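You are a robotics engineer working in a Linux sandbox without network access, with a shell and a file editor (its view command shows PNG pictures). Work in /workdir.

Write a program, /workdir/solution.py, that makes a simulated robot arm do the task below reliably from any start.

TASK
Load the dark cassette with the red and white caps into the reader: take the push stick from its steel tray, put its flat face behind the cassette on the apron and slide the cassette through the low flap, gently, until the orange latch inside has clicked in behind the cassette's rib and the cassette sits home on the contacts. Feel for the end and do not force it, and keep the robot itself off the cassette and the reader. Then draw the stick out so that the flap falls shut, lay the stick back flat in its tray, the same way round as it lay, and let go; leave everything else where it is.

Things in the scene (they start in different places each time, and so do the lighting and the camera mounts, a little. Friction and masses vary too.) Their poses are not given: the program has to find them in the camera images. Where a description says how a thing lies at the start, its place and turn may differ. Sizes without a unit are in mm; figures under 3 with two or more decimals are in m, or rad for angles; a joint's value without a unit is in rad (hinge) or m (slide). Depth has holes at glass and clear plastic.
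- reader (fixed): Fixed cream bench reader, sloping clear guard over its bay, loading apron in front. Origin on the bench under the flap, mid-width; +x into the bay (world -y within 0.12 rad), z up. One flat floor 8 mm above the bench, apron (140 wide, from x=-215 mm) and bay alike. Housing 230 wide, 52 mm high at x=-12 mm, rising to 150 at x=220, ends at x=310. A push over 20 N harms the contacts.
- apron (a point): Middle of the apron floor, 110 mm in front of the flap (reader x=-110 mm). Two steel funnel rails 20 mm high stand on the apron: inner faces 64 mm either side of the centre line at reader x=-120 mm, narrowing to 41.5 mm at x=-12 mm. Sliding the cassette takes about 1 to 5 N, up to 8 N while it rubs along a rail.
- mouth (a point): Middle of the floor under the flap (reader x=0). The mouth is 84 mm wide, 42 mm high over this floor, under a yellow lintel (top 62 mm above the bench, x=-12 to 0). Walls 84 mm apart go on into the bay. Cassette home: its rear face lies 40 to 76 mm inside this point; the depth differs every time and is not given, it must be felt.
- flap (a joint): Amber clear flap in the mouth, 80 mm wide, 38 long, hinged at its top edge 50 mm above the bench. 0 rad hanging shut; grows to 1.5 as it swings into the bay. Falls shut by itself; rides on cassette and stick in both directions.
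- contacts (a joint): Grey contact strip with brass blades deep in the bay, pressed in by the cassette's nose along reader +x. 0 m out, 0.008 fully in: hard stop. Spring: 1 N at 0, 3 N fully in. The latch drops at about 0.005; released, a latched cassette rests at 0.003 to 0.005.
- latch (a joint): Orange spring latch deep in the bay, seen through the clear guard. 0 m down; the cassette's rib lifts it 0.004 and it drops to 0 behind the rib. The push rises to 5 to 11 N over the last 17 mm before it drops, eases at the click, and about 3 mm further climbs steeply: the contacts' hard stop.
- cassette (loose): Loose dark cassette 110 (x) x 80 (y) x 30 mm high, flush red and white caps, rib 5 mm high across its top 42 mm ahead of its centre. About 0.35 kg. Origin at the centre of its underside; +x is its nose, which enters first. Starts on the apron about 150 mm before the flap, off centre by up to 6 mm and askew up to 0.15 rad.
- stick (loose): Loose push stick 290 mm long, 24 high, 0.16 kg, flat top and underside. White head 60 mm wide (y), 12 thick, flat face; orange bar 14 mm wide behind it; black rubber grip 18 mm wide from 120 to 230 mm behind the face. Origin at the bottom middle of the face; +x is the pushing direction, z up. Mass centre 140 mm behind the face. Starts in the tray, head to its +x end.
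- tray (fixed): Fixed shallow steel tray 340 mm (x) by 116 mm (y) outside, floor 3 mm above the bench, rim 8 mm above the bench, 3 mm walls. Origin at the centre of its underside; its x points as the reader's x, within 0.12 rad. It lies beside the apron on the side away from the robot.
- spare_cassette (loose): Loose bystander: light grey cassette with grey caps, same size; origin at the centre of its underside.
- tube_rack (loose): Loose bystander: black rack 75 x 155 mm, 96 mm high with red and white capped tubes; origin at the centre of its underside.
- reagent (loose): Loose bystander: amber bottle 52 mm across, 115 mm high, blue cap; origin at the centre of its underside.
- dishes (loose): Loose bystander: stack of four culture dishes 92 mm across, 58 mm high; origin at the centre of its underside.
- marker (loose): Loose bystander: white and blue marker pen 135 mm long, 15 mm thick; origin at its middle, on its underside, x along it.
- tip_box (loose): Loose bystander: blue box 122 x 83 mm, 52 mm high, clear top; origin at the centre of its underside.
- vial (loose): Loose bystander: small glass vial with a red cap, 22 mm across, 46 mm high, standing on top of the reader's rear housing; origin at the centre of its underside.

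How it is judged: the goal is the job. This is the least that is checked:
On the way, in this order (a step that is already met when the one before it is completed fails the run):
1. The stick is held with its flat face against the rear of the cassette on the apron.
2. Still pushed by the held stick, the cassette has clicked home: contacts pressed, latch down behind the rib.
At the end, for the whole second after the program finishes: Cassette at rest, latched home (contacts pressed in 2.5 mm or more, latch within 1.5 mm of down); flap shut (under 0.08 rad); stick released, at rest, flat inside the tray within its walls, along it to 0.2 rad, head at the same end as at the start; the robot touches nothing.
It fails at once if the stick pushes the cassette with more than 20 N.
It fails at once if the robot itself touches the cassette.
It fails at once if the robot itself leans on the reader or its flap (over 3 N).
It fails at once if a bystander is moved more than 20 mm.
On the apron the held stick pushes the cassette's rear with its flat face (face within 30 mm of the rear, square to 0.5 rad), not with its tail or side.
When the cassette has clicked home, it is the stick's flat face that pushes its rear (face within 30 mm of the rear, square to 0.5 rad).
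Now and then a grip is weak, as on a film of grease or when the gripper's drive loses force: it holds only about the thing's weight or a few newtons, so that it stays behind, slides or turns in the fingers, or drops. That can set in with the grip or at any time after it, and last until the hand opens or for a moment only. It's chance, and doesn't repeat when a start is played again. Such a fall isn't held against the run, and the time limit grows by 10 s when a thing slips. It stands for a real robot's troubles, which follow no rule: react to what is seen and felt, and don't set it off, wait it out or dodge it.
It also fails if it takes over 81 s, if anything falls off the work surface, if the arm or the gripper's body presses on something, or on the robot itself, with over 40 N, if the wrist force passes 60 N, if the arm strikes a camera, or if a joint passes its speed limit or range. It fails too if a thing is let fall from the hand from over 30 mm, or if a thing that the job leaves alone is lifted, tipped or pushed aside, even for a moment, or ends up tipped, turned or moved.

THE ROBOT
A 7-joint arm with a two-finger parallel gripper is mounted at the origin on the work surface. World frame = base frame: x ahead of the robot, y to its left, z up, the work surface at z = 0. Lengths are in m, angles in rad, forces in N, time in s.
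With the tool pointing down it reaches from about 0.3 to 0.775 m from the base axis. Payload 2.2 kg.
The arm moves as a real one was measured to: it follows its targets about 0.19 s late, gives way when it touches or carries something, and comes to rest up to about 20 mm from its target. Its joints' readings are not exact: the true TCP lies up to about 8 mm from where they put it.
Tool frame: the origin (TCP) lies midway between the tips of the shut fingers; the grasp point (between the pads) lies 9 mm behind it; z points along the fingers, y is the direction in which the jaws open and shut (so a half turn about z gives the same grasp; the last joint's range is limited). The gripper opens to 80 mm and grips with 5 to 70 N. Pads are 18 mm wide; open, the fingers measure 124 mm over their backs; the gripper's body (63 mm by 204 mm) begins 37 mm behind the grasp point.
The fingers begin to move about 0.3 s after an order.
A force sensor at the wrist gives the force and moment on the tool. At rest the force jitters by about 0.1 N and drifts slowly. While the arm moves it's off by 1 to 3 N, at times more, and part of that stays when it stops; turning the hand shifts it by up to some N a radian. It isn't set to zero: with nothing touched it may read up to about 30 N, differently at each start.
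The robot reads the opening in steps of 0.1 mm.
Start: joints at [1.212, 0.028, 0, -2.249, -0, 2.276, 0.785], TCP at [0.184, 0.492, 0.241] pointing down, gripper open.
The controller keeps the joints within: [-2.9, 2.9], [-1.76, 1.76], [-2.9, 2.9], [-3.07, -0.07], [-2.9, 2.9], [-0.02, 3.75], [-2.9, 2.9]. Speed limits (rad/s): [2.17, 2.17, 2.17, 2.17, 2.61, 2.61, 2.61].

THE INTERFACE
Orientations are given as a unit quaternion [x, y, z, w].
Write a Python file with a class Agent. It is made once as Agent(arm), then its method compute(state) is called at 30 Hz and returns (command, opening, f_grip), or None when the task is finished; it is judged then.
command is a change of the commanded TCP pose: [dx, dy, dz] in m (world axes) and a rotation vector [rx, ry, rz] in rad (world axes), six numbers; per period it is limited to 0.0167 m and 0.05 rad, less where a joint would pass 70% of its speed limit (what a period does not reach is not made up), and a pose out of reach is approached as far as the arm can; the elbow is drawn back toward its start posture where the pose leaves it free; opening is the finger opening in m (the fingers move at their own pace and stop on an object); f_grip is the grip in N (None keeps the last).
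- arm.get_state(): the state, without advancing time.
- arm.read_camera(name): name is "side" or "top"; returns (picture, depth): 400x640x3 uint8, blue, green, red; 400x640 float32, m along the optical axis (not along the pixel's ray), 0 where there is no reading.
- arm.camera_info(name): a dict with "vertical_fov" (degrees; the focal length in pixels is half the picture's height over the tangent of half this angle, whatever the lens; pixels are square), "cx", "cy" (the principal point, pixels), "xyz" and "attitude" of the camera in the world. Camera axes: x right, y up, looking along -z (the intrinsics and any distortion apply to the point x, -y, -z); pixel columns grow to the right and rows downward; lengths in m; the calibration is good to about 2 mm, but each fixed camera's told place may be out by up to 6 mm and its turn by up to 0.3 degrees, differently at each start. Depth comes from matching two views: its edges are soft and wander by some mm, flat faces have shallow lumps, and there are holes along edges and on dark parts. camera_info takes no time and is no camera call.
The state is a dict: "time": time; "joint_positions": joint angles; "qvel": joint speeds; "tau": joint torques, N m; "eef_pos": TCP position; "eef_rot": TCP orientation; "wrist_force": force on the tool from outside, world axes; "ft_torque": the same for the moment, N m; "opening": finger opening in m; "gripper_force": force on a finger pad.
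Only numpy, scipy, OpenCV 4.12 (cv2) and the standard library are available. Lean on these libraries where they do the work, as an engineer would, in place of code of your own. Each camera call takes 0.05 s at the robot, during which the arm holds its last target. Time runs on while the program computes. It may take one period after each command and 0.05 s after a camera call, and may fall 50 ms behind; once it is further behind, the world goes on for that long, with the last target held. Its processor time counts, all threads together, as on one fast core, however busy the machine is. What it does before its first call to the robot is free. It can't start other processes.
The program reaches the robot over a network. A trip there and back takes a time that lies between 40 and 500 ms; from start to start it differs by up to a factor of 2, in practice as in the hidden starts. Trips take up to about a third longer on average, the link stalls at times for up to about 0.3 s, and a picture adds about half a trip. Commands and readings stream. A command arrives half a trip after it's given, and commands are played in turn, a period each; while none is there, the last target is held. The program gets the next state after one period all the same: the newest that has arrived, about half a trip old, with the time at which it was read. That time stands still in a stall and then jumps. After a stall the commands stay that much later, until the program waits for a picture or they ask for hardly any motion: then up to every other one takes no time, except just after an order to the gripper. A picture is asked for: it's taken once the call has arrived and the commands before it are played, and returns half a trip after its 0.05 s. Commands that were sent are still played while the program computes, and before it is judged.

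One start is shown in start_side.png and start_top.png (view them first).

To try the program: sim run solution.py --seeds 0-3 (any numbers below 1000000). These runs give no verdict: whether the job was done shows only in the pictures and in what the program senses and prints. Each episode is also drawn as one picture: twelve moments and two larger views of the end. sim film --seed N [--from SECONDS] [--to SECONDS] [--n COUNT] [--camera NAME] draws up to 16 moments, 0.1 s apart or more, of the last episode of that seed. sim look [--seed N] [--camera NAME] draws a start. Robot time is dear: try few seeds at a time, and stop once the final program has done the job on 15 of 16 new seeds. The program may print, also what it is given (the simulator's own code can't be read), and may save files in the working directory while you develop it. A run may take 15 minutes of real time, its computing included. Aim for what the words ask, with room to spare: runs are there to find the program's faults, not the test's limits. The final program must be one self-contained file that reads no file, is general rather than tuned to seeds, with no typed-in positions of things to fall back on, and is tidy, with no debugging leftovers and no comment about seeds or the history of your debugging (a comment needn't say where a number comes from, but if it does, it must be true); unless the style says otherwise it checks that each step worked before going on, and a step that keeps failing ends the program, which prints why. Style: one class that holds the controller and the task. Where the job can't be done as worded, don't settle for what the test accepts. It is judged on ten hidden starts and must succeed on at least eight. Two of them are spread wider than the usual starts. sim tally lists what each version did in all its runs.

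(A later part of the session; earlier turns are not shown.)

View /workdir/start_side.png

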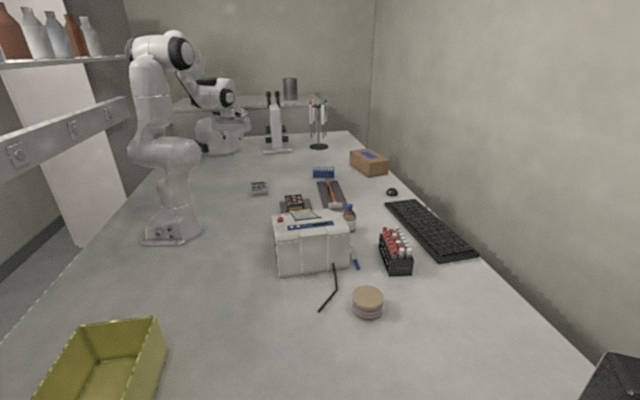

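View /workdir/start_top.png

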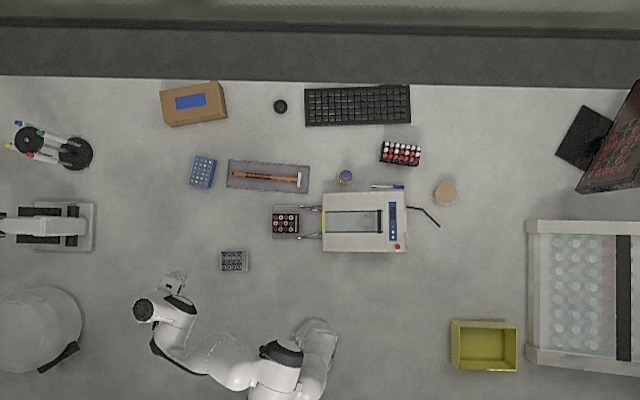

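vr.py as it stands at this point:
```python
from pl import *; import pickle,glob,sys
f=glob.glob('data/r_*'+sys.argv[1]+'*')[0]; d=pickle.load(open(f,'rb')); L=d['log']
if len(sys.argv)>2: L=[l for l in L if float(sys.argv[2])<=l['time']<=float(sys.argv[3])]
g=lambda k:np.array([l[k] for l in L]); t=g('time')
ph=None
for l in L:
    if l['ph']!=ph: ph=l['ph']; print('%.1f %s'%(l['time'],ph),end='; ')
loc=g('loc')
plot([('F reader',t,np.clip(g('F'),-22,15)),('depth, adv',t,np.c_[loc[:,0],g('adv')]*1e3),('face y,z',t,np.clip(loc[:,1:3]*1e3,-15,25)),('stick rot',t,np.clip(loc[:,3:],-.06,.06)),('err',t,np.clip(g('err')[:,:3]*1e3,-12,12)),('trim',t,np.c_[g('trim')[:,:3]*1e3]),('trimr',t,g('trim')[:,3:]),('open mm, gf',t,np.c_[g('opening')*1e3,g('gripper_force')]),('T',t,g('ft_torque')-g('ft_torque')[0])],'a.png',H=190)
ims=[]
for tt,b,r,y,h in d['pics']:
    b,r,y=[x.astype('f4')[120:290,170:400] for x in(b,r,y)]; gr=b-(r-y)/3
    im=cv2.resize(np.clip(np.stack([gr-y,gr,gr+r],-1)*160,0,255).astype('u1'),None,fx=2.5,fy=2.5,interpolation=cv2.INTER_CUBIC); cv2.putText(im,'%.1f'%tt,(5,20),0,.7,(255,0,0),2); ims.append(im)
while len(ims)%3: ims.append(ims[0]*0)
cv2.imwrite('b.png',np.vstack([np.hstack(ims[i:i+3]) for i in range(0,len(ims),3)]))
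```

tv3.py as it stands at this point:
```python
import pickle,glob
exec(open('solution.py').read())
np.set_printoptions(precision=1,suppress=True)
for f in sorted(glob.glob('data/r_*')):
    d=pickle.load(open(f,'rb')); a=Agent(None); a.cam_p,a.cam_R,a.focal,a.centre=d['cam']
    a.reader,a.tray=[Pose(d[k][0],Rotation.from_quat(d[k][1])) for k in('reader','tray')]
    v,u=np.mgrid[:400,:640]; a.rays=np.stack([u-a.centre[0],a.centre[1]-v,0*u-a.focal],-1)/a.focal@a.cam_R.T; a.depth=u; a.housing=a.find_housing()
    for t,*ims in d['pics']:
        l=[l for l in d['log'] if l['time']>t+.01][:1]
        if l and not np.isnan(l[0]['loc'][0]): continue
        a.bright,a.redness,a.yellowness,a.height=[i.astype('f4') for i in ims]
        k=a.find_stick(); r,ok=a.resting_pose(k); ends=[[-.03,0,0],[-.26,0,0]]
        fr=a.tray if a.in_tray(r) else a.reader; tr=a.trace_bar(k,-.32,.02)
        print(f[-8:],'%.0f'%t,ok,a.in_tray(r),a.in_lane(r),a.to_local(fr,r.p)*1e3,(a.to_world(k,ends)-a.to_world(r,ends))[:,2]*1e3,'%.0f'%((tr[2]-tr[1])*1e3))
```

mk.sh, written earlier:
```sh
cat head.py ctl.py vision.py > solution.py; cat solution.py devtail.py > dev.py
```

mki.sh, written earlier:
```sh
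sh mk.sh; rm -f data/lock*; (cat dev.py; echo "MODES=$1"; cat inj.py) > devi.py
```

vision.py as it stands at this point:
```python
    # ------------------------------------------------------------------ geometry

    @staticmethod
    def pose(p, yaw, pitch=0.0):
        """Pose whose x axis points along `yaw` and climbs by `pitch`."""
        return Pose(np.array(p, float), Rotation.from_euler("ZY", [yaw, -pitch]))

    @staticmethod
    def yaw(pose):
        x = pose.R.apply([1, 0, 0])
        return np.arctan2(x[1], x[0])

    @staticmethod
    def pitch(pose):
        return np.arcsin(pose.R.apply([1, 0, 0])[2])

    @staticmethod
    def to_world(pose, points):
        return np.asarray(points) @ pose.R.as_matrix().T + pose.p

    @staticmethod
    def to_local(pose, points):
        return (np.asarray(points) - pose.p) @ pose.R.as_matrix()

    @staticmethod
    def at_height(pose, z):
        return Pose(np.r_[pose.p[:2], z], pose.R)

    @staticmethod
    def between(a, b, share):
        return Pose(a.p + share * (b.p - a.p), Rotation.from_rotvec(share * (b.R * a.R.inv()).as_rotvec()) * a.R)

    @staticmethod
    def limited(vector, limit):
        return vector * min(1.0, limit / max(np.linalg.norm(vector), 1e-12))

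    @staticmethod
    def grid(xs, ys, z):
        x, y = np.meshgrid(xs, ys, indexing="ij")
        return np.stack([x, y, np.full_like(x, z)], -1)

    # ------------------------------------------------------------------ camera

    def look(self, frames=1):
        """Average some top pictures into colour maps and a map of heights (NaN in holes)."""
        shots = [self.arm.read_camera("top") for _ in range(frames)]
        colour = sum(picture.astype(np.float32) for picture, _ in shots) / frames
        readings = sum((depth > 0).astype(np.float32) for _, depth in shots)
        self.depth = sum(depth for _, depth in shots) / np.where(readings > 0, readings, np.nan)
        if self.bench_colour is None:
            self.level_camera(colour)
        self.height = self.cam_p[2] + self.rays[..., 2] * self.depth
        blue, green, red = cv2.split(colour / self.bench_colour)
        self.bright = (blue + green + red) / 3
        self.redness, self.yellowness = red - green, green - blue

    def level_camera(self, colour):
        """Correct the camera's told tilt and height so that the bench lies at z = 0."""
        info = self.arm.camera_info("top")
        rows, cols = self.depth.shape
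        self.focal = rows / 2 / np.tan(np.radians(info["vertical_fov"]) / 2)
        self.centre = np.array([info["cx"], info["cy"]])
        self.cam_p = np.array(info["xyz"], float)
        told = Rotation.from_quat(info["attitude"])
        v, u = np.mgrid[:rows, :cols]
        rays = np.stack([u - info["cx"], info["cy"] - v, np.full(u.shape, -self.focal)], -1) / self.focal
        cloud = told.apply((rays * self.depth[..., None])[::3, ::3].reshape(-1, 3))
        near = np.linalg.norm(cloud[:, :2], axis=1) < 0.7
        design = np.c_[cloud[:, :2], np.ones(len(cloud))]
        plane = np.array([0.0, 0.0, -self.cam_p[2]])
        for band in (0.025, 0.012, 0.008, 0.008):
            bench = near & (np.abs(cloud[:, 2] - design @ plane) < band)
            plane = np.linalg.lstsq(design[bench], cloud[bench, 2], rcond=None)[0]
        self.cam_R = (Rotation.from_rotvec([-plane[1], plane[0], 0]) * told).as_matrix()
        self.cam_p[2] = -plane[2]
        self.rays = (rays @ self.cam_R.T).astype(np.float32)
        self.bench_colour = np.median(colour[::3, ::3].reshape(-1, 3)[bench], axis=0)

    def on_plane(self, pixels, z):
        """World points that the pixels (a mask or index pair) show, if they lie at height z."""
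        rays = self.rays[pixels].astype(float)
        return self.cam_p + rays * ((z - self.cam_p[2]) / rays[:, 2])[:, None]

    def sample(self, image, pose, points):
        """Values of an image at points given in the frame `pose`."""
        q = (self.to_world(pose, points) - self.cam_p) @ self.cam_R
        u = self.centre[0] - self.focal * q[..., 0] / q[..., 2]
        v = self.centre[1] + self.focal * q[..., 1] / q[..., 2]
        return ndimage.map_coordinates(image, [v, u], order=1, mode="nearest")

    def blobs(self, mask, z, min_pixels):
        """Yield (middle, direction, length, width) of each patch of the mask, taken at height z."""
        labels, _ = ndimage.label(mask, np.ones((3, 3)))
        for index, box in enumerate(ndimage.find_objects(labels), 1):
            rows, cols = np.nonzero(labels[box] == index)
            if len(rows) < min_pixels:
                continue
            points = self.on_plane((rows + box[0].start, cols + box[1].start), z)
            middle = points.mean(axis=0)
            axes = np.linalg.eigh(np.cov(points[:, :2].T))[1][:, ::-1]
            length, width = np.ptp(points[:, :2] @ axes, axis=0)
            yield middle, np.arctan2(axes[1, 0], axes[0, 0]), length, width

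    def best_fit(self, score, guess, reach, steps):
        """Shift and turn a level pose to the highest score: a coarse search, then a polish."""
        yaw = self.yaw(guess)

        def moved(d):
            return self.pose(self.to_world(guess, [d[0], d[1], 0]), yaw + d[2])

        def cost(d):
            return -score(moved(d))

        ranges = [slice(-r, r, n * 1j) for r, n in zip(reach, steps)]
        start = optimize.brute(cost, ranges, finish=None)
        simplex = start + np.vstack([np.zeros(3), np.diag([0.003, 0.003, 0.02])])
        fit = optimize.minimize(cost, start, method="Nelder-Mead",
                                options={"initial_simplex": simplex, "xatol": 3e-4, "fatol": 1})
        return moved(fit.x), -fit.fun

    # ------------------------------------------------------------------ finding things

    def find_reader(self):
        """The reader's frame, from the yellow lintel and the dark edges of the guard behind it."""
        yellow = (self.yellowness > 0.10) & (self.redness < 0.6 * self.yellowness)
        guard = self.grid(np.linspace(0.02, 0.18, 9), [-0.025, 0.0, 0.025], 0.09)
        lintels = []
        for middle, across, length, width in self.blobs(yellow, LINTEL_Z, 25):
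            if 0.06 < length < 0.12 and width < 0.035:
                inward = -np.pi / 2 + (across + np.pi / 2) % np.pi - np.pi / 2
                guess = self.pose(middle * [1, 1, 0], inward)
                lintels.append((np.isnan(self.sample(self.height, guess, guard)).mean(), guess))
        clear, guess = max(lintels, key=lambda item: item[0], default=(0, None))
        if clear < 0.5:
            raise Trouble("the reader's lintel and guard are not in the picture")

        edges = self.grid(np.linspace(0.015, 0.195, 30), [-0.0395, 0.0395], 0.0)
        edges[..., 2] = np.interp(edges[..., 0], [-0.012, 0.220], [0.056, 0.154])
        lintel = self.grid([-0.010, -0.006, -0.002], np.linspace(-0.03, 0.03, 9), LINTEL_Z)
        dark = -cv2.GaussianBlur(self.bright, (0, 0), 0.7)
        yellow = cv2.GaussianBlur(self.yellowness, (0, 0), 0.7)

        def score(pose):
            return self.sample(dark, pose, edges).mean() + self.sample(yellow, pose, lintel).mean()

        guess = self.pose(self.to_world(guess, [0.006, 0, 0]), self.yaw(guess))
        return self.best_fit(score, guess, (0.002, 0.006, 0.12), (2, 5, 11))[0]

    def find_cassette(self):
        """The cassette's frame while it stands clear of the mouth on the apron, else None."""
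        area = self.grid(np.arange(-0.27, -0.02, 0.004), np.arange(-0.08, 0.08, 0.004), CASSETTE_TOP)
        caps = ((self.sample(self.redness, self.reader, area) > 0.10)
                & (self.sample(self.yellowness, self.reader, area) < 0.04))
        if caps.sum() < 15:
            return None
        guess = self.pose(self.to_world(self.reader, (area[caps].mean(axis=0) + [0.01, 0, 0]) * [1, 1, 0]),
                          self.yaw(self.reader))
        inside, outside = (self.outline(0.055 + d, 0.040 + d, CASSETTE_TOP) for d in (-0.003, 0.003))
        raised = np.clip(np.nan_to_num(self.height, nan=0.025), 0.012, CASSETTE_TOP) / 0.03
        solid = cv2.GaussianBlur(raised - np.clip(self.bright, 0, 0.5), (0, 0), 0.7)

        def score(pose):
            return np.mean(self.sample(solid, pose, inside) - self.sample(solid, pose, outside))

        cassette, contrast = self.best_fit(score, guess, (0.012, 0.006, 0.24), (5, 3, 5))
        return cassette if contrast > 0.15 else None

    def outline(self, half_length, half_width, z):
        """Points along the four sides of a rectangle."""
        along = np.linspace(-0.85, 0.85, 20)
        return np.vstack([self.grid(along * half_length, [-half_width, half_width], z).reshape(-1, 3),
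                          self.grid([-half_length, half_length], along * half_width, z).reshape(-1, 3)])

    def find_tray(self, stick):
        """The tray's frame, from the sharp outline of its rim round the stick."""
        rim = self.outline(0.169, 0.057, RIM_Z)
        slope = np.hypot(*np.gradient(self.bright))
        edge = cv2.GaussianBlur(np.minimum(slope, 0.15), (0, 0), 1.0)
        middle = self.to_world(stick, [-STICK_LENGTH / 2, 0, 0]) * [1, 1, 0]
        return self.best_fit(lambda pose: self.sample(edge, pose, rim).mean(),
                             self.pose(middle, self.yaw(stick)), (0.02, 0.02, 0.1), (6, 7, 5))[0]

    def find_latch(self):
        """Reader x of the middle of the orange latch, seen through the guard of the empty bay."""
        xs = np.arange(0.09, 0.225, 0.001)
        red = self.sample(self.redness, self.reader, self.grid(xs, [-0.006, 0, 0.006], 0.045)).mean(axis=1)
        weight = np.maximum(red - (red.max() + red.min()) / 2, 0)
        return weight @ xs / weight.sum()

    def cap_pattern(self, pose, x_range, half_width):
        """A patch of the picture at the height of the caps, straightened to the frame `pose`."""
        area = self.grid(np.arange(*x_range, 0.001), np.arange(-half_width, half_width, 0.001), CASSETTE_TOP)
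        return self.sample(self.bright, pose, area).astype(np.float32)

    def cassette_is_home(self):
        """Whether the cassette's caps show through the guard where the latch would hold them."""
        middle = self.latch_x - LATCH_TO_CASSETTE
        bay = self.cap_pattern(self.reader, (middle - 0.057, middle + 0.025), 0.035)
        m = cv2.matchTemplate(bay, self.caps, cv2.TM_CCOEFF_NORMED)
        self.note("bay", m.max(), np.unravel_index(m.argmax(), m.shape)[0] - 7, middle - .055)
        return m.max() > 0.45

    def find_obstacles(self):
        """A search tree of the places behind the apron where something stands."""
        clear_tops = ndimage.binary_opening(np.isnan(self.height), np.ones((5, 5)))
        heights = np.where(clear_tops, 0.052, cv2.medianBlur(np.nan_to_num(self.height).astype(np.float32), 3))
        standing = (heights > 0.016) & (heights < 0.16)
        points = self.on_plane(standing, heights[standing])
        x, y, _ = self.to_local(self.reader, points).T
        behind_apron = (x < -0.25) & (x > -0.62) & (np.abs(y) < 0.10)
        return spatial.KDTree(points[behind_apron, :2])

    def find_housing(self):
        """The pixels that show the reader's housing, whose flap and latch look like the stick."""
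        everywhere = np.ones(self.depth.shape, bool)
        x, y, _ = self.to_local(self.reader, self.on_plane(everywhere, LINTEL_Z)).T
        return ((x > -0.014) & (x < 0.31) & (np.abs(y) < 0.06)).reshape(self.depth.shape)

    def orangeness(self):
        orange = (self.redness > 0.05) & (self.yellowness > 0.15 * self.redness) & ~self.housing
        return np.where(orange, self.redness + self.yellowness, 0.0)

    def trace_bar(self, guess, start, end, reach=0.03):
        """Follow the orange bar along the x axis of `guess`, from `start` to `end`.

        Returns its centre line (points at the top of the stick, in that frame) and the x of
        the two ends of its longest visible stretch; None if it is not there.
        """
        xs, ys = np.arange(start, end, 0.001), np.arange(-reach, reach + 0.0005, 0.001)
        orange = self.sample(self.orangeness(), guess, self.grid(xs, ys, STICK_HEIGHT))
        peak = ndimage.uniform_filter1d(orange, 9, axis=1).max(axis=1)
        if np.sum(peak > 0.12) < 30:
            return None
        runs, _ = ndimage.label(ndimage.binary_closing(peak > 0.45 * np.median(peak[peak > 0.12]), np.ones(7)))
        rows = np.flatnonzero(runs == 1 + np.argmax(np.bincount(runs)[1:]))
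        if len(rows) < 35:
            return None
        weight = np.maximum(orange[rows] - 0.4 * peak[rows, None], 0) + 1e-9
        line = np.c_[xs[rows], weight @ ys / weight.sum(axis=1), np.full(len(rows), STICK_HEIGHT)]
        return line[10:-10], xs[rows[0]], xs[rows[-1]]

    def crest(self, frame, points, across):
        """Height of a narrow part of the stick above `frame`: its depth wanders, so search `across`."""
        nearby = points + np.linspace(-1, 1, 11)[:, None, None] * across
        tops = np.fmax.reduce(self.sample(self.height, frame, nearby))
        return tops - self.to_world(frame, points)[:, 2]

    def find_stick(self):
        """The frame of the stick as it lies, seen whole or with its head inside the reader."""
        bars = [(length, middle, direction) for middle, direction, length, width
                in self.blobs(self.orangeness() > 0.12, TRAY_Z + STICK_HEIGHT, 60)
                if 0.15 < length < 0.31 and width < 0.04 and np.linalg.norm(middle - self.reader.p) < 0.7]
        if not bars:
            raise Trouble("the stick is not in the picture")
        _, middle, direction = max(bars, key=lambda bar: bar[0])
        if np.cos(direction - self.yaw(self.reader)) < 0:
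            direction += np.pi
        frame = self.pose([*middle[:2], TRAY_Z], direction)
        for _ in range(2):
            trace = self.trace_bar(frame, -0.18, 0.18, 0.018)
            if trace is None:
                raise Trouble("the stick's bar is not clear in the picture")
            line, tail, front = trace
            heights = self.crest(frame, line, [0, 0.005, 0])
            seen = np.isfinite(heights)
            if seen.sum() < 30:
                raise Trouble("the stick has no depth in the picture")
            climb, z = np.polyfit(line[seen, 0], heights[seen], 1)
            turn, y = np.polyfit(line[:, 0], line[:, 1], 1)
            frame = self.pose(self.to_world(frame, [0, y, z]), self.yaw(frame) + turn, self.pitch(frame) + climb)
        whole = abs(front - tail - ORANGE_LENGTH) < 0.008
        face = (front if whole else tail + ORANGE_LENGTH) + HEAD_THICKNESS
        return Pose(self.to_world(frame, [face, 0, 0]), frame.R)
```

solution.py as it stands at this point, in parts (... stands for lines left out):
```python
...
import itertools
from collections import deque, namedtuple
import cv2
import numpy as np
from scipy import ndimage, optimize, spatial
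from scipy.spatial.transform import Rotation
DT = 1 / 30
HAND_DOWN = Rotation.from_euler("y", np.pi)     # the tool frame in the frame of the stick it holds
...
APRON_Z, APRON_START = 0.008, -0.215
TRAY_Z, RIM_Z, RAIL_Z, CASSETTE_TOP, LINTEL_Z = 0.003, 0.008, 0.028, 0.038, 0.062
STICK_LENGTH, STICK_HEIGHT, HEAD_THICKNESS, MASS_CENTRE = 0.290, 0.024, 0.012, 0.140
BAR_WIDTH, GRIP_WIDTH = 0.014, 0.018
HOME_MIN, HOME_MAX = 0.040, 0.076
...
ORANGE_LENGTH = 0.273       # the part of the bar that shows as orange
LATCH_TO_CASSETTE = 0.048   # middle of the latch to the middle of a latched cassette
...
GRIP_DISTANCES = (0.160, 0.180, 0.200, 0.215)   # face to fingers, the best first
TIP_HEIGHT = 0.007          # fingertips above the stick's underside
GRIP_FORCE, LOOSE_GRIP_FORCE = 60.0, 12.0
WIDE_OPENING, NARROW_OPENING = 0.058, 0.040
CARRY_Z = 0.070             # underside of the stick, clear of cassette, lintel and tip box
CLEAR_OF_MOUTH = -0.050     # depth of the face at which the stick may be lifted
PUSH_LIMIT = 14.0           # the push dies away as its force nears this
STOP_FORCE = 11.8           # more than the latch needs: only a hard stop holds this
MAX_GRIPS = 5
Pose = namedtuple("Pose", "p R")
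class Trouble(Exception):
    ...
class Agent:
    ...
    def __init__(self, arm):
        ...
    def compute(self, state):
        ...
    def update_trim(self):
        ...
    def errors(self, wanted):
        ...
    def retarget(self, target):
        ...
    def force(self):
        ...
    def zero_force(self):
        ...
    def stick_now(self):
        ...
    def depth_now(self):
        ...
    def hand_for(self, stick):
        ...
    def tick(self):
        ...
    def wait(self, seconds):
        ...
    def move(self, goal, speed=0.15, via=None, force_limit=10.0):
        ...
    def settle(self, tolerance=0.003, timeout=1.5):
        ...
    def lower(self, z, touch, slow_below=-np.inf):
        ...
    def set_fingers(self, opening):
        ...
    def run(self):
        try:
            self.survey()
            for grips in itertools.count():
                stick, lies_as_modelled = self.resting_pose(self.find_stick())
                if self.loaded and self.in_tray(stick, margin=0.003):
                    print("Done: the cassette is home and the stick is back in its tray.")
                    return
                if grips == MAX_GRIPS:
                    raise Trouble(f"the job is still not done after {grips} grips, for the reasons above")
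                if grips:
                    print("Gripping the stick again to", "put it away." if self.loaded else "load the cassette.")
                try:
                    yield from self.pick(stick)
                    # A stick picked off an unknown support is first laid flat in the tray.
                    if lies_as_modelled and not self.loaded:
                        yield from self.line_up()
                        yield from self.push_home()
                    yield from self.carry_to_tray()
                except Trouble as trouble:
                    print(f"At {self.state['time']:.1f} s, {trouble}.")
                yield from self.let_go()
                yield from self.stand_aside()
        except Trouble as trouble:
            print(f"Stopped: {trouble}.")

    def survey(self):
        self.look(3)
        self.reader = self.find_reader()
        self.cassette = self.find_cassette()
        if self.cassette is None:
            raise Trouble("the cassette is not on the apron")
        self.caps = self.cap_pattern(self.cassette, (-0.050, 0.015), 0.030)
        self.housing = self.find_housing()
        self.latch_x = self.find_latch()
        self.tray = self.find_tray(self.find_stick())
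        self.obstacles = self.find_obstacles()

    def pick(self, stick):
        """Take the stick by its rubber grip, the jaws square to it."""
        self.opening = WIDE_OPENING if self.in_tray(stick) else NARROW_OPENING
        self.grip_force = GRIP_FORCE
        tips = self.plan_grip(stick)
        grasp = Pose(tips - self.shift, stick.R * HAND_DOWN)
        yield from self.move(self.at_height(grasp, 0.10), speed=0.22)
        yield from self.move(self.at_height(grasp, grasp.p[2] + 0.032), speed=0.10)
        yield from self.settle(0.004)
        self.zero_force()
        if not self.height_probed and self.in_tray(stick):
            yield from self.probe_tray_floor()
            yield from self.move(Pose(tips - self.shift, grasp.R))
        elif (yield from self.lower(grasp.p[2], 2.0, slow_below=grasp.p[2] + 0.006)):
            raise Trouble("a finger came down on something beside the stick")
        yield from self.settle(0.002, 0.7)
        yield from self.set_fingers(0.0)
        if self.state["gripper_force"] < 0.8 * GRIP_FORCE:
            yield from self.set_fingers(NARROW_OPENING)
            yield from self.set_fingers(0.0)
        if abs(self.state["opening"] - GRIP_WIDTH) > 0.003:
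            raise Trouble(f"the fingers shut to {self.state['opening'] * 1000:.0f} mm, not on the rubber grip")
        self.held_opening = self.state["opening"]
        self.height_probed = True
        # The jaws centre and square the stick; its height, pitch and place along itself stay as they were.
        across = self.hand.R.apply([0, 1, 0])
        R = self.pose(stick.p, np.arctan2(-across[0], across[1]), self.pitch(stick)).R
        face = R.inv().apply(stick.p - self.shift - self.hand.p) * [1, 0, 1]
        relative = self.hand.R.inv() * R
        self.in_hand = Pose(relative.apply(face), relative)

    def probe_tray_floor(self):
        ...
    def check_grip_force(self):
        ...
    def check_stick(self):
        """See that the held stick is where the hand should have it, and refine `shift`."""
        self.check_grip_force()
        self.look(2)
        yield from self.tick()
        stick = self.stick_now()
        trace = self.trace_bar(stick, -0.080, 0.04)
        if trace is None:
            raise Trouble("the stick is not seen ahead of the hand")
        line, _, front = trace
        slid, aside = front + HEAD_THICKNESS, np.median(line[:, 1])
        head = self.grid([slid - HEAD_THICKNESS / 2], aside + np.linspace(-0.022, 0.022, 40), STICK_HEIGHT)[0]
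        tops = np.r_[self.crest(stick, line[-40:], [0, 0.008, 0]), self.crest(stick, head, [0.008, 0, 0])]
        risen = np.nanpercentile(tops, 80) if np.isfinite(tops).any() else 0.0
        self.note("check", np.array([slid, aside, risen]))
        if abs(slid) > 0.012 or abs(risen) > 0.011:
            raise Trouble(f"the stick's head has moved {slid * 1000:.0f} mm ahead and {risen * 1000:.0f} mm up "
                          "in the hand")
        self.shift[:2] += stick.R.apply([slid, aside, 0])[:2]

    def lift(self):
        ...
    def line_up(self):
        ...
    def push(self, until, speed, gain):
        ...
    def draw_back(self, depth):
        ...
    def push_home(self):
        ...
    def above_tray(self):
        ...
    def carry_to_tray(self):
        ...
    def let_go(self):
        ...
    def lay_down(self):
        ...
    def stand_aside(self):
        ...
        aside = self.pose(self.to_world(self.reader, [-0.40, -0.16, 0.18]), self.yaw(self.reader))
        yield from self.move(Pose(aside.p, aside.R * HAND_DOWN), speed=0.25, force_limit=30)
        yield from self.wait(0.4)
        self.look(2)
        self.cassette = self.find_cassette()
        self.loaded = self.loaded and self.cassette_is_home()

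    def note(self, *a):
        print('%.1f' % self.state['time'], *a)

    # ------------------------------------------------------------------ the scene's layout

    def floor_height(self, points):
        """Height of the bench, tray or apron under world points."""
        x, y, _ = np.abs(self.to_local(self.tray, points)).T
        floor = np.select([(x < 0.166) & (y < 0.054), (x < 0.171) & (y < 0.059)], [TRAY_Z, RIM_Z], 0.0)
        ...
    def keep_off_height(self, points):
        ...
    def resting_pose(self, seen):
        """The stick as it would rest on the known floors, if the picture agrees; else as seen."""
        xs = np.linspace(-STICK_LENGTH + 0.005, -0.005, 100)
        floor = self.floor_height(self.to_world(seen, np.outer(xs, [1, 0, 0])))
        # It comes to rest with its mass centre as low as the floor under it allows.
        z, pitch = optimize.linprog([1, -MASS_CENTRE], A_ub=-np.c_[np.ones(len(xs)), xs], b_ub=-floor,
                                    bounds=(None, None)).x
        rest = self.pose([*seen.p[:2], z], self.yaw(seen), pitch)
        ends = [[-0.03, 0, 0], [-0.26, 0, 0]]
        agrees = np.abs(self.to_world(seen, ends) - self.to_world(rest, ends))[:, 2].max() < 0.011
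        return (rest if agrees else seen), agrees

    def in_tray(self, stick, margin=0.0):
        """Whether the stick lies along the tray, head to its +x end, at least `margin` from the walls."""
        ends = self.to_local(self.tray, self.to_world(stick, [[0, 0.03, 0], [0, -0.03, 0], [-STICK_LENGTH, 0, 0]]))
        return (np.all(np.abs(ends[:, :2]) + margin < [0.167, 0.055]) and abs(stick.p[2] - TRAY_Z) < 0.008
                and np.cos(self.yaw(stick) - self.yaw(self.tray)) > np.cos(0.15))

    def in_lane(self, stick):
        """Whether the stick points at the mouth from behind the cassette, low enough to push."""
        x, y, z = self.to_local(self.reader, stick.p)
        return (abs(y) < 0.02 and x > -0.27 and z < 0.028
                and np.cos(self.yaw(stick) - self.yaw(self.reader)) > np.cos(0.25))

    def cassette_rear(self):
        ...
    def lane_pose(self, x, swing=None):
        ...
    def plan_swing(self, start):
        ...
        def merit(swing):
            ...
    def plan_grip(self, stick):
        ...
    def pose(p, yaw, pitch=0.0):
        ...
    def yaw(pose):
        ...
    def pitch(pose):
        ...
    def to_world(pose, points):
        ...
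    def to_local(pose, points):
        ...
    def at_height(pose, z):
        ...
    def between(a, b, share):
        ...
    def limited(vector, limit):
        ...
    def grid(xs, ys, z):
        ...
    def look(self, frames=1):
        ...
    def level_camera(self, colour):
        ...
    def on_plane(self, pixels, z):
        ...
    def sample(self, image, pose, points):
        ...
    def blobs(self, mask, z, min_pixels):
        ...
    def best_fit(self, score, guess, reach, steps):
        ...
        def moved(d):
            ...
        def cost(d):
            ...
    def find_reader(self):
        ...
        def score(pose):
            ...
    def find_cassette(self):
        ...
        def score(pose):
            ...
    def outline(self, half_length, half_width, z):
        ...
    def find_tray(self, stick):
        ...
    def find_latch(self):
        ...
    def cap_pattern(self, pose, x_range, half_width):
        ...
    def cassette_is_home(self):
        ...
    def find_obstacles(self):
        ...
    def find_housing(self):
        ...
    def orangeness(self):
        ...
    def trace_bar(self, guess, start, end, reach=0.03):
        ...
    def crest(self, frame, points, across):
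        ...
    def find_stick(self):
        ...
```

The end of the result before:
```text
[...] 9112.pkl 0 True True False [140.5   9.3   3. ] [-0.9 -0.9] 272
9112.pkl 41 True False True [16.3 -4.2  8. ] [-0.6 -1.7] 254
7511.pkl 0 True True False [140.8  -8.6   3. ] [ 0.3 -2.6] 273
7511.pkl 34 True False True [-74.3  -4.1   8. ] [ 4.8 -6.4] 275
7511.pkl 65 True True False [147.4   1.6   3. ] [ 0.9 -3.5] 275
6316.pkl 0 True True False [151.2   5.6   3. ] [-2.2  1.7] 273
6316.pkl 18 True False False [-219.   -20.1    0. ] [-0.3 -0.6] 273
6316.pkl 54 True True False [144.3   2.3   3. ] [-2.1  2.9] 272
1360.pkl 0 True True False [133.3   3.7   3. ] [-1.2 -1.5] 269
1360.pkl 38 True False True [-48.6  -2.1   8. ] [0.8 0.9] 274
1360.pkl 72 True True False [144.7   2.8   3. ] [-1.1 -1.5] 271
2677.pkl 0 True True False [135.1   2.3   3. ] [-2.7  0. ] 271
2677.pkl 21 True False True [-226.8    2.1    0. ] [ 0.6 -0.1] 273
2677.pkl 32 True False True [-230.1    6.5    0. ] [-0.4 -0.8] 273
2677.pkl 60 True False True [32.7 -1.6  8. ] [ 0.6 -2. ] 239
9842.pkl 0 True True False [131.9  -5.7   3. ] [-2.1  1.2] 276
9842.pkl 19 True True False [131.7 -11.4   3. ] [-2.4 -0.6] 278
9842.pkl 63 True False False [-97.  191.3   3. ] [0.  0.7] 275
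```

```bash
cd /workdir; python3 - <<'E'
c=open('ctl.py').read()
a=c.index("        # It comes to rest with"); b=c.index("    def in_tray")
c=c[:a]+'''        ends = [[-0.03, 0, 0], [-0.26, 0, 0]]

        def rest(balance):
            """It lies with its mass centre as low as the floor under it allows."""
            z, pitch = optimize.linprog([1, -balance], A_ub=-np.c_[np.ones(len(xs)), xs], b_ub=-floor,
                                        bounds=(None, None)).x
            return self.pose([*seen.p[:2], z], self.yaw(seen), pitch)

        def misfit(pose):
            return np.abs(self.to_world(seen, ends) - self.to_world(pose, ends))[:, 2].max()

        # Balanced on an edge, it may have tipped either way.
        best = min(rest(MASS_CENTRE - 0.008), rest(MASS_CENTRE + 0.008), key=misfit)
        return (best, True) if misfit(best) < 0.009 else (seen, False)

'''+c[b:]
open('ctl.py','w').write(c)
E
sh mki.sh "[('ph==\"line_up/move\" and s.target.p[1]-s.hand.p[1]>.006',.024,5,15),('ph==\"carry_to_tray/move\"',.03,5,15),('x>.0 and \"draw\" in ph',.0183,5,999),('x>-.19 and \"push\" in ph',.0183,5,999)]"
sed -i 's/        print(.INJECT.,s._m)/&\n    def check_grip_force(s): pass/' devi.py; sim run devi.py --seeds 14-17
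```

```text
seed 14: ran (76.44 s, 0.17 s of it while the program computed)
  peaks (forces smoothed over 0.04 s; joint_speed as a share of its limit): {'wrist_N': 13.2, 'joint_speed': 0.5}
  printed:
    INJECT ('ph=="line_up/move" and s.target.p[1]-s.hand.p[1]>.006', 0.024, 5, 15)
    At 10.3 s, the stick slipped in the fingers.
    Gripping the stick again to load the cassette.
    24.2 check [-0.002  -0.0082 -0.0068]
    inject at 24.4 line_up/move -0.06670074165275885 0.2113574959489972 0.06854982224998646
    At 25.4 s, the stick slipped in the fingers.
    Gripping the stick again to load the cassette.
    37.7 check [-0.001   0.001  -0.0053]
    41.2 check [ 0.003  -0.001   0.0004]
    Felt a stop with the stick's face 68 mm beyond the mouth.
    63.2 check [ 0.     -0.0009  0.0031]
    63.2 bay 0.81698054 -2 0.0631073715469273
    64.9 check [-0.001   0.0024 -0.0019]
    67.8 check [-0.002  -0.0033 -0.0011]
    74.5 bay 0.8165218 -2 0.0631073715469273
    Done: the cassette is home and the stick is back in its tray.
    02784825.pkl shift [-0.0104  0.0018 -0.0063] swing 0.0 stick in tray [0.1451 0.0011 0.0023] -0.007
seed 15: ran (66.26 s, 0.12 s of it while the program computed)
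  peaks (forces smoothed over 0.04 s; joint_speed as a share of its limit): {'wrist_N': 12.97, 'joint_speed': 0.48}
  printed:
    INJECT ('x>.0 and "draw" in ph', 0.0183, 5, 999)
    12.6 check [ 0.     -0.0033 -0.0063]
    16.2 check [ 0.002  -0.0001  0.0005]
    Felt a stop with the stick's face 64 mm beyond the mouth.
    inject at 33.9 push_home/draw_back 0.06412180835892063 0.0002604630030860309 0.014950083959793681
    38.0 check [ 0.048  -0.0029  0.0242]
    At 38.0 s, the stick's head has moved 48 mm ahead and 24 mm up in the hand.
    42.9 bay 0.8082483 1 0.05681851318808077
    Gripping the stick again to put it away.
    52.8 check [ 0.001  -0.0007 -0.001 ]
    54.6 check [-0.002   0.002  -0.0052]
    57.6 check [-0.001  -0.0037 -0.0071]
    64.3 bay 0.8054182 1 0.05681851318808077
    Done: the cassette is home and the stick is back in its tray.
    03372828.pkl shift [-0.0059 -0.0001 -0.0065] swing 0.0 stick in tray [ 0.1456  0.0033 -0.0014] 0.004
seed 16: ran (73.37 s, 0.17 s of it while the program computed)
  peaks (forces smoothed over 0.04 s; joint_speed as a share of its limit): {'wrist_N': 13.16, 'joint_speed': 0.43}
  printed:
    INJECT ('x>-.19 and "push" in ph', 0.0183, 5, 999)
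    11.5 check [ 0.     -0.0081 -0.002 ]
    15.1 check [0.002  0.0006 0.0015]
    inject at 20.1 push_home/push -0.18959276505284642 0.005493670679180169 0.014300267165322508
    At 32.6 s, no stop was felt, so the stick has slid in the fingers.
    Gripping the stick again to load the cassette.
    Felt a stop with the stick's face 66 mm beyond the mouth.
    60.2 check [ 0.     -0.0011 -0.0004]
    60.2 bay 0.9247922 2 0.05868408044833313
    61.9 check [-0.002   0.0016 -0.0038]
    64.8 check [ 0.     -0.0039 -0.0068]
    71.6 bay 0.9282591 2 0.05868408044833313
    Done: the cassette is home and the stick is back in its tray.
    03540081.pkl shift [-0.011  -0.0008 -0.0058] swing 0.0 stick in tray [0.1471 0.0023 0.0051] -0.003
seed 17: ran (64.69 s, 0.17 s of it while the program computed)
  peaks (forces smoothed over 0.04 s; joint_speed as a share of its limit): {'wrist_N': 13.45, 'joint_speed': 0.54}
  printed:
    INJECT ('ph=="carry_to_tray/move"', 0.03, 5, 15)
    12.3 check [-0.001 -0.009 -0.002]
    16.6 check [-0.002   0.0009  0.0013]
    Felt a stop with the stick's face 50 mm beyond the mouth.
    36.5 check [ 0.004  -0.0011  0.0012]
    36.5 bay 0.8586104 -5 0.05150770748292686
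    38.2 check [-0.001   0.0016  0.0023]
    inject at 38.2 carry_to_tray/move -0.04814837620984308 0.0013906727034946587 0.07067571874306984
    At 39.4 s, the stick slipped in the fingers.
    43.4 bay 0.8744007 -5 0.05150770748292686
    Gripping the stick again to put it away.
    52.7 check [-0.003  -0.0003 -0.0067]
    56.0 check [ 0.     -0.0038 -0.0053]
    62.6 bay 0.87449986 -5 0.05150770748292686
    Done: the cassette is home and the stick is back in its tray.
    03002095.pkl shift [-0.0112  0.005  -0.0063] swing 0.0 stick in tray [0.1445 0.0028 0.0003] -0.001
seed 14 drawn, picture: /workdir/pics/film_30_14.png
seed 15 drawn, picture: /workdir/pics/film_30_15.png
seed 16 drawn, picture: /workdir/pics/film_30_16.png
seed 17 drawn, picture: /workdir/pics/film_30_17.png
4 run
```

```bash
cd /workdir; python3 vr.py 03002095 >/dev/null; cp b.png c.png; python3 vr.py 02784825 7 12 >/dev/null; python3 - <<'E'
import pickle,numpy as np
for f,a,b in(('02784825',8.6,10.6),('1799221799836',8.6,10.6)):
  L=pickle.load(open('data/r_%s.pkl'%f,'rb'))['log']
  print([(round(l['time'],1),round(l['gripper_force']),round(l['opening']*1e3,1),l['ph'][-8:]) for l in L[::4] if a<l['time']<b])
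E
python3 vr.py 03540081 18 50
```

View /workdir/c.png

View /workdir/a.png

```text
[(8.7, 0, 40.0, 'k/settle'), (8.9, 0, 40.0, '_fingers'), (9.0, 0, 40.0, '_fingers'), (9.1, 0, 40.0, '_fingers'), (9.2, 0, 39.2, '_fingers'), (9.4, 0, 26.8, '_fingers'), (9.5, 60, 17.5, '_fingers'), (9.7, 60, 17.5, '_up/lift'), (9.8, 4, 17.9, '_up/lift'), (9.9, 4, 17.9, '_up/lift'), (10.1, 4, 17.9, '_up/lift'), (10.2, 4, 17.9, '_up/lift'), (10.3, 0, 9.8, '_go/wait'), (10.5, 0, 0.7, '_go/wait')]
[(8.7, 0, 51.9, '_fingers'), (8.8, 0, 51.9, '_fingers'), (9.0, 0, 51.9, '_fingers'), (9.1, 0, 46.6, '_fingers'), (9.2, 0, 33.0, '_fingers'), (9.4, 0, 19.7, '_fingers'), (9.5, 50, 17.5, '_fingers'), (9.6, 16, 17.8, '_up/lift'), (9.8, 4, 17.9, '_up/lift'), (9.9, 4, 17.9, '_up/lift'), (10.0, 4, 17.9, '_up/lift'), (10.2, 4, 17.9, '_up/lift'), (10.3, 4, 17.8, '_up/lift'), (10.4, 0, 2.5, '_go/wait'), (10.6, 0, 0.4, '_go/wait')]
18.0 line_up/settle; 18.3 push_home/push; 32.6 let_go/wait; 33.1 let_go/lay_down; 34.4 let_go/set_fingers; 35.3 stand_aside/move; 37.6 stand_aside/wait; 38.0 pick/move; 40.2 pick/settle; 41.2 pick/lower; 42.9 pick/settle; 44.1 pick/set_fingers; 45.1 line_up/move; 45.5 line_up/settle; 47.5 push_home/push;
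```

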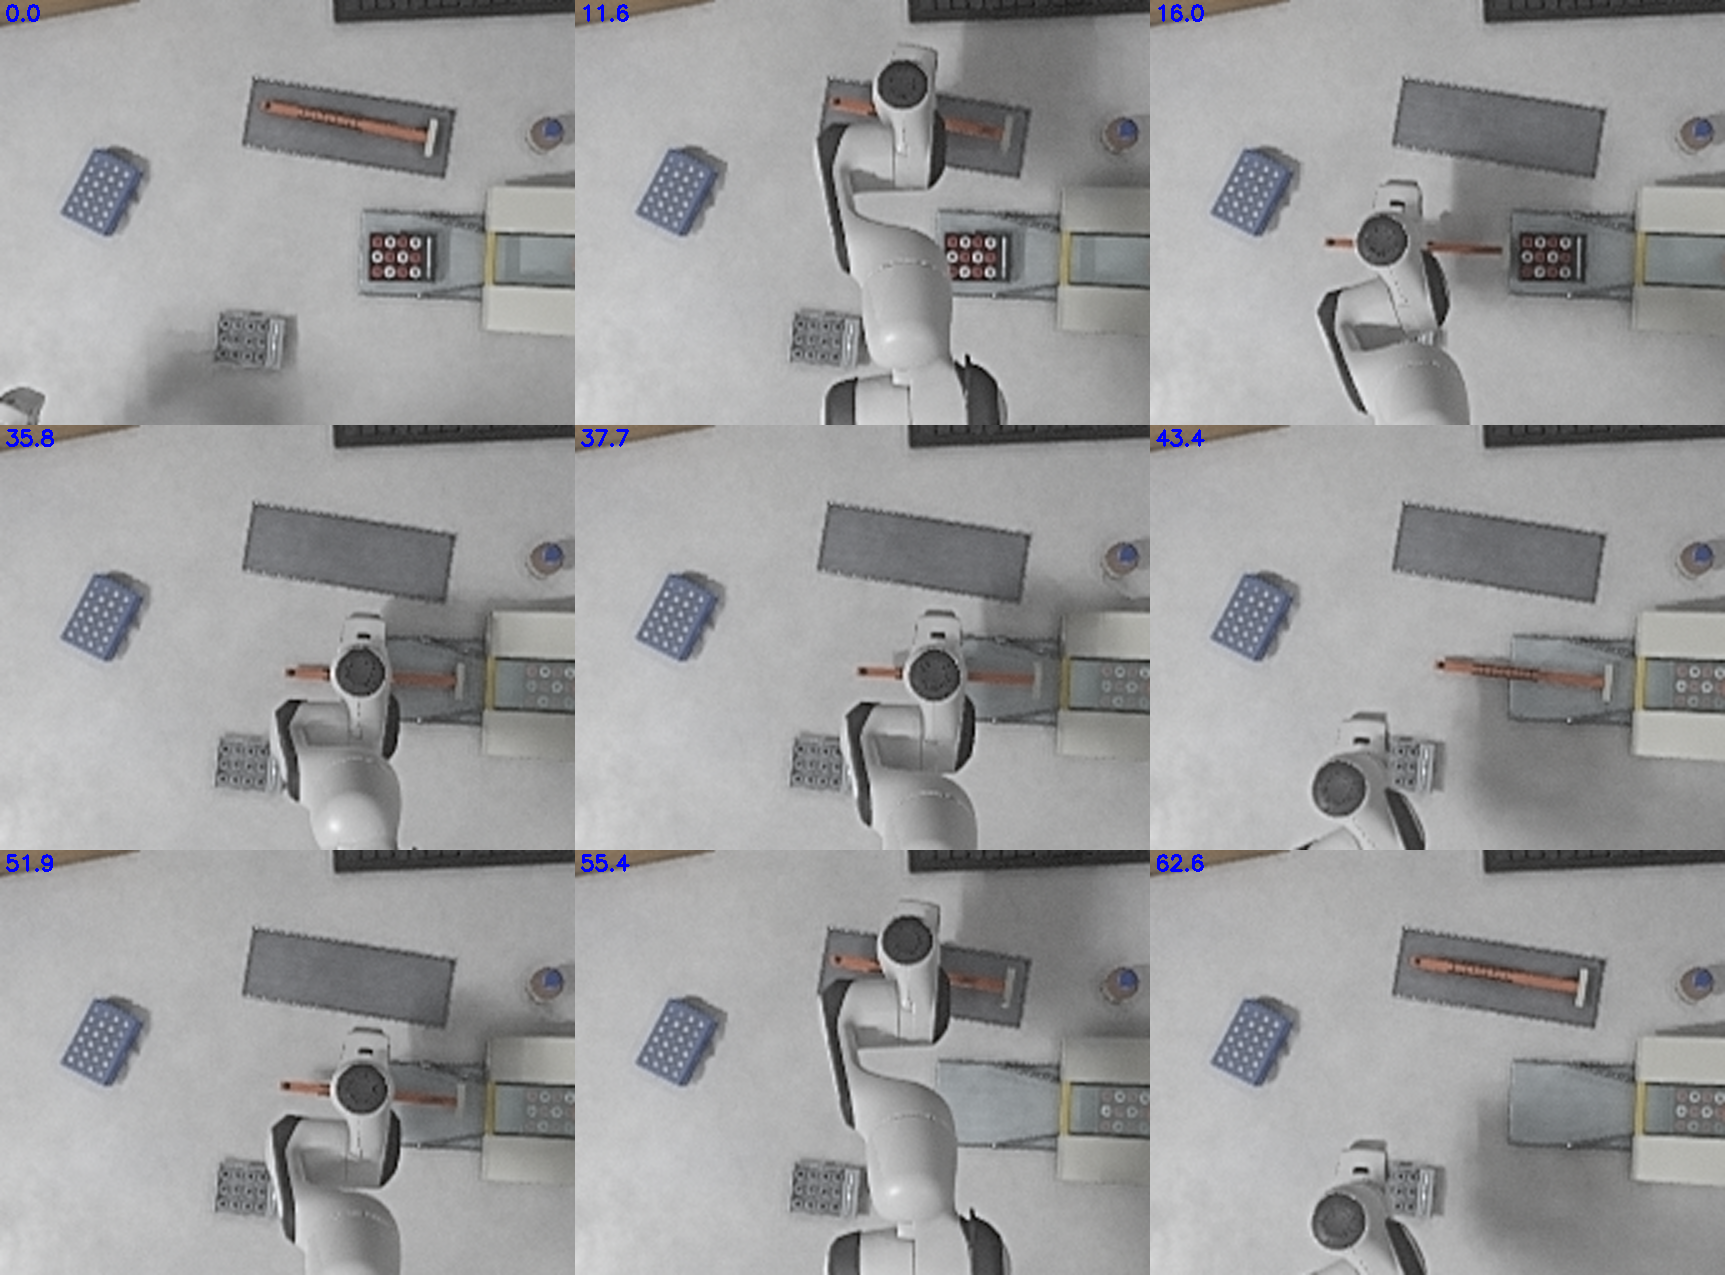

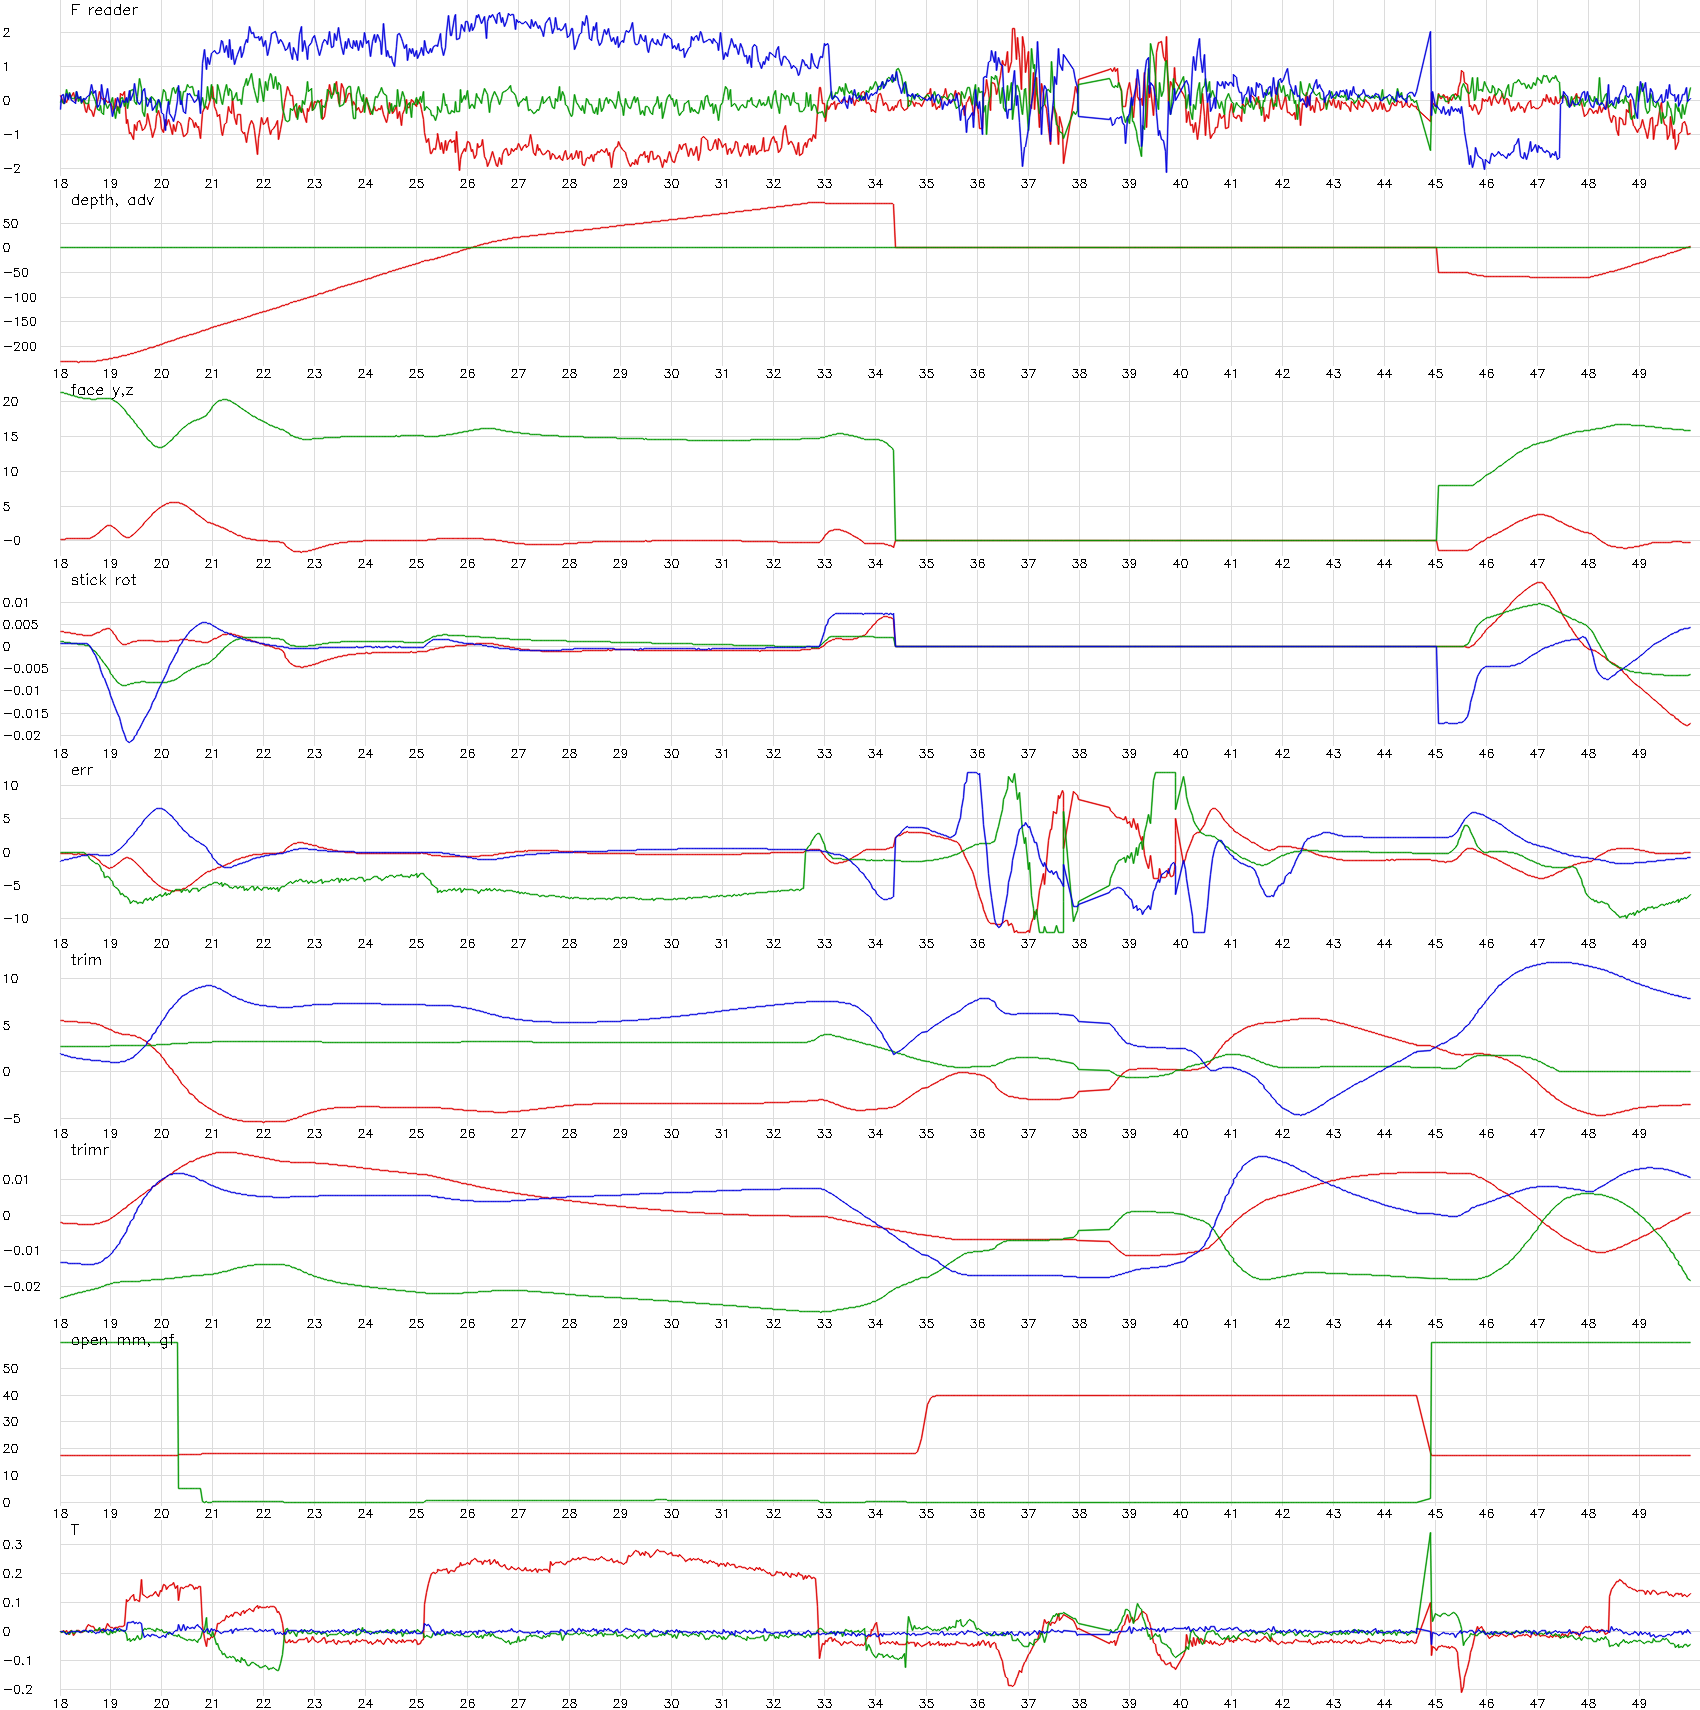

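```bash
cd /workdir; python3 - <<'E'
def rep(s,a,b):
    assert s.count(a)==1,a
    return s.replace(a,b)
c=open('ctl.py').read()
c=rep(c,'''        if self.state["gripper_force"] < 0.8 * GRIP_FORCE:
            yield from self.set_fingers(NARROW_OPENING)
            yield from self.set_fingers(0.0)
''','')
c=rep(c,'''    def note(self, *a):
        print('%.1f' % self.state['time'], *a)

''','')
c=rep(c,'''        self.note("check", np.array([slid, aside, risen]))
''','')
c=rep(c,'''                    print("Done: the cassette is home and the stick is back in its tray.")
''','''                    if self.flap_tint() > self.shut_flap_tint + 0.03:
                        raise Trouble("the stick is back in its tray, but the flap has not fallen shut")
                    print("Done: the cassette is home, the flap is shut and the stick is back in its tray.")
''')
c=rep(c,"        self.tray = self.find_tray(","        self.shut_flap_tint = self.flap_tint()\n        self.tray = self.find_tray(")
open('ctl.py','w').write(c)
s=open('vision.py').read()
a=s.index("        bay = self.cap_pattern"); b=s.index("    def find_obstacles")
s=s[:a]+'''        bay = self.cap_pattern(self.reader, (middle - 0.059, middle + 0.024), 0.035)
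        return cv2.matchTemplate(bay, self.caps, cv2.TM_CCOEFF_NORMED).max() > 0.45

    def flap_tint(self):
        """Redness just inside the mouth, where the amber flap shows when it is swung open."""
        area = self.grid([0.008, 0.014, 0.020], np.linspace(-0.03, 0.03, 9), 0.045)
        return self.sample(self.redness, self.reader, area).mean()

'''+s[b:]
open('vision.py','w').write(s)
E
sh mk.sh; cat >> tv3.py <<'E'
        print('   flap %.3f'%a.flap_tint())
E
python3 tv3.py | paste - - | awk '{print $1,$2,$NF}' | tr '\n' ';'; cat dev.py - > devi.py <<'E'
_B2=Agent
class Agent(_B2):
    def push_home(s):
        yield from s.push(.09,.032,.0025); stop=s.depth_now()
        yield from s.draw_back(stop-.03); yield from s.wait(1)
        s.zero_force(); yield from s.push(.09,.032,.0025); print('stops',stop,s.depth_now())
        s.loaded=True
E
sim run devi.py --seeds 18-19
```

```text
4825.pkl 0 -0.025;4825.pkl 14 -0.026;4825.pkl 29 -0.026;4825.pkl 75 -0.026;2095.pkl 0 -0.029;2095.pkl 43 -0.028;2095.pkl 63 -0.028;2828.pkl 0 -0.010;2828.pkl 43 0.109;2828.pkl 64 -0.010;0081.pkl 0 -0.009;0081.pkl 38 0.136;0081.pkl 72 -0.009;7278.pkl 0 -0.030;7278.pkl 46 -0.031;7280.pkl 0 -0.041;7280.pkl 43 -0.041;9836.pkl 0 -0.046;9836.pkl 15 -0.046;9836.pkl 60 -0.047;9837.pkl 0 -0.036;9837.pkl 47 -0.036;9263.pkl 0 -0.039;9263.pkl 48 -0.039;7031.pkl 0 -0.027;7031.pkl 44 -0.027;9112.pkl 0 -0.009;9112.pkl 41 0.143;7511.pkl 0 -0.027;7511.pkl 34 0.080;7511.pkl 65 -0.027;6316.pkl 0 -0.026;6316.pkl 18 -0.028;6316.pkl 54 -0.027;1360.pkl 0 -0.018;1360.pkl 38 0.094;1360.pkl 72 -0.020;2677.pkl 0 -0.032;2677.pkl 21 -0.032;2677.pkl 32 -0.032;2677.pkl 60 0.127;9842.pkl 0 -0.032;9842.pkl 19 -0.032;9842.pkl 63 -0.032;seed 18: ran (61.3 s, 0.1 s of it while the program computed)
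  peaks (forces smoothed over 0.04 s; joint_speed as a share of its limit): {'wrist_N': 13.83, 'joint_speed': 0.42}
  printed:
    stops 0.07492782542216787 0.07482166167610098
    Done: the cassette is home, the flap is shut and the stick is back in its tray.
    96510525.pkl shift [-0.0042  0.001  -0.0065] swing 0.0 stick in tray [0.1445 0.0019 0.0019] -0.003
seed 19: ran (56.94 s, 0.09 s of it while the program computed)
  peaks (forces smoothed over 0.04 s; joint_speed as a share of its limit): {'wrist_N': 13.79, 'joint_speed': 0.4}
  printed:
    stops 0.055288889321543896 0.055294745443032506
    Done: the cassette is home, the flap is shut and the stick is back in its tray.
    96550234.pkl shift [-0.0049  0.0012 -0.0063] swing 0.0 stick in tray [0.1461 0.0017 0.0047] 0.002
seed 18 drawn, picture: /workdir/pics/film_32_18.png
seed 19 drawn, picture: /workdir/pics/film_32_19.png
2 run
```

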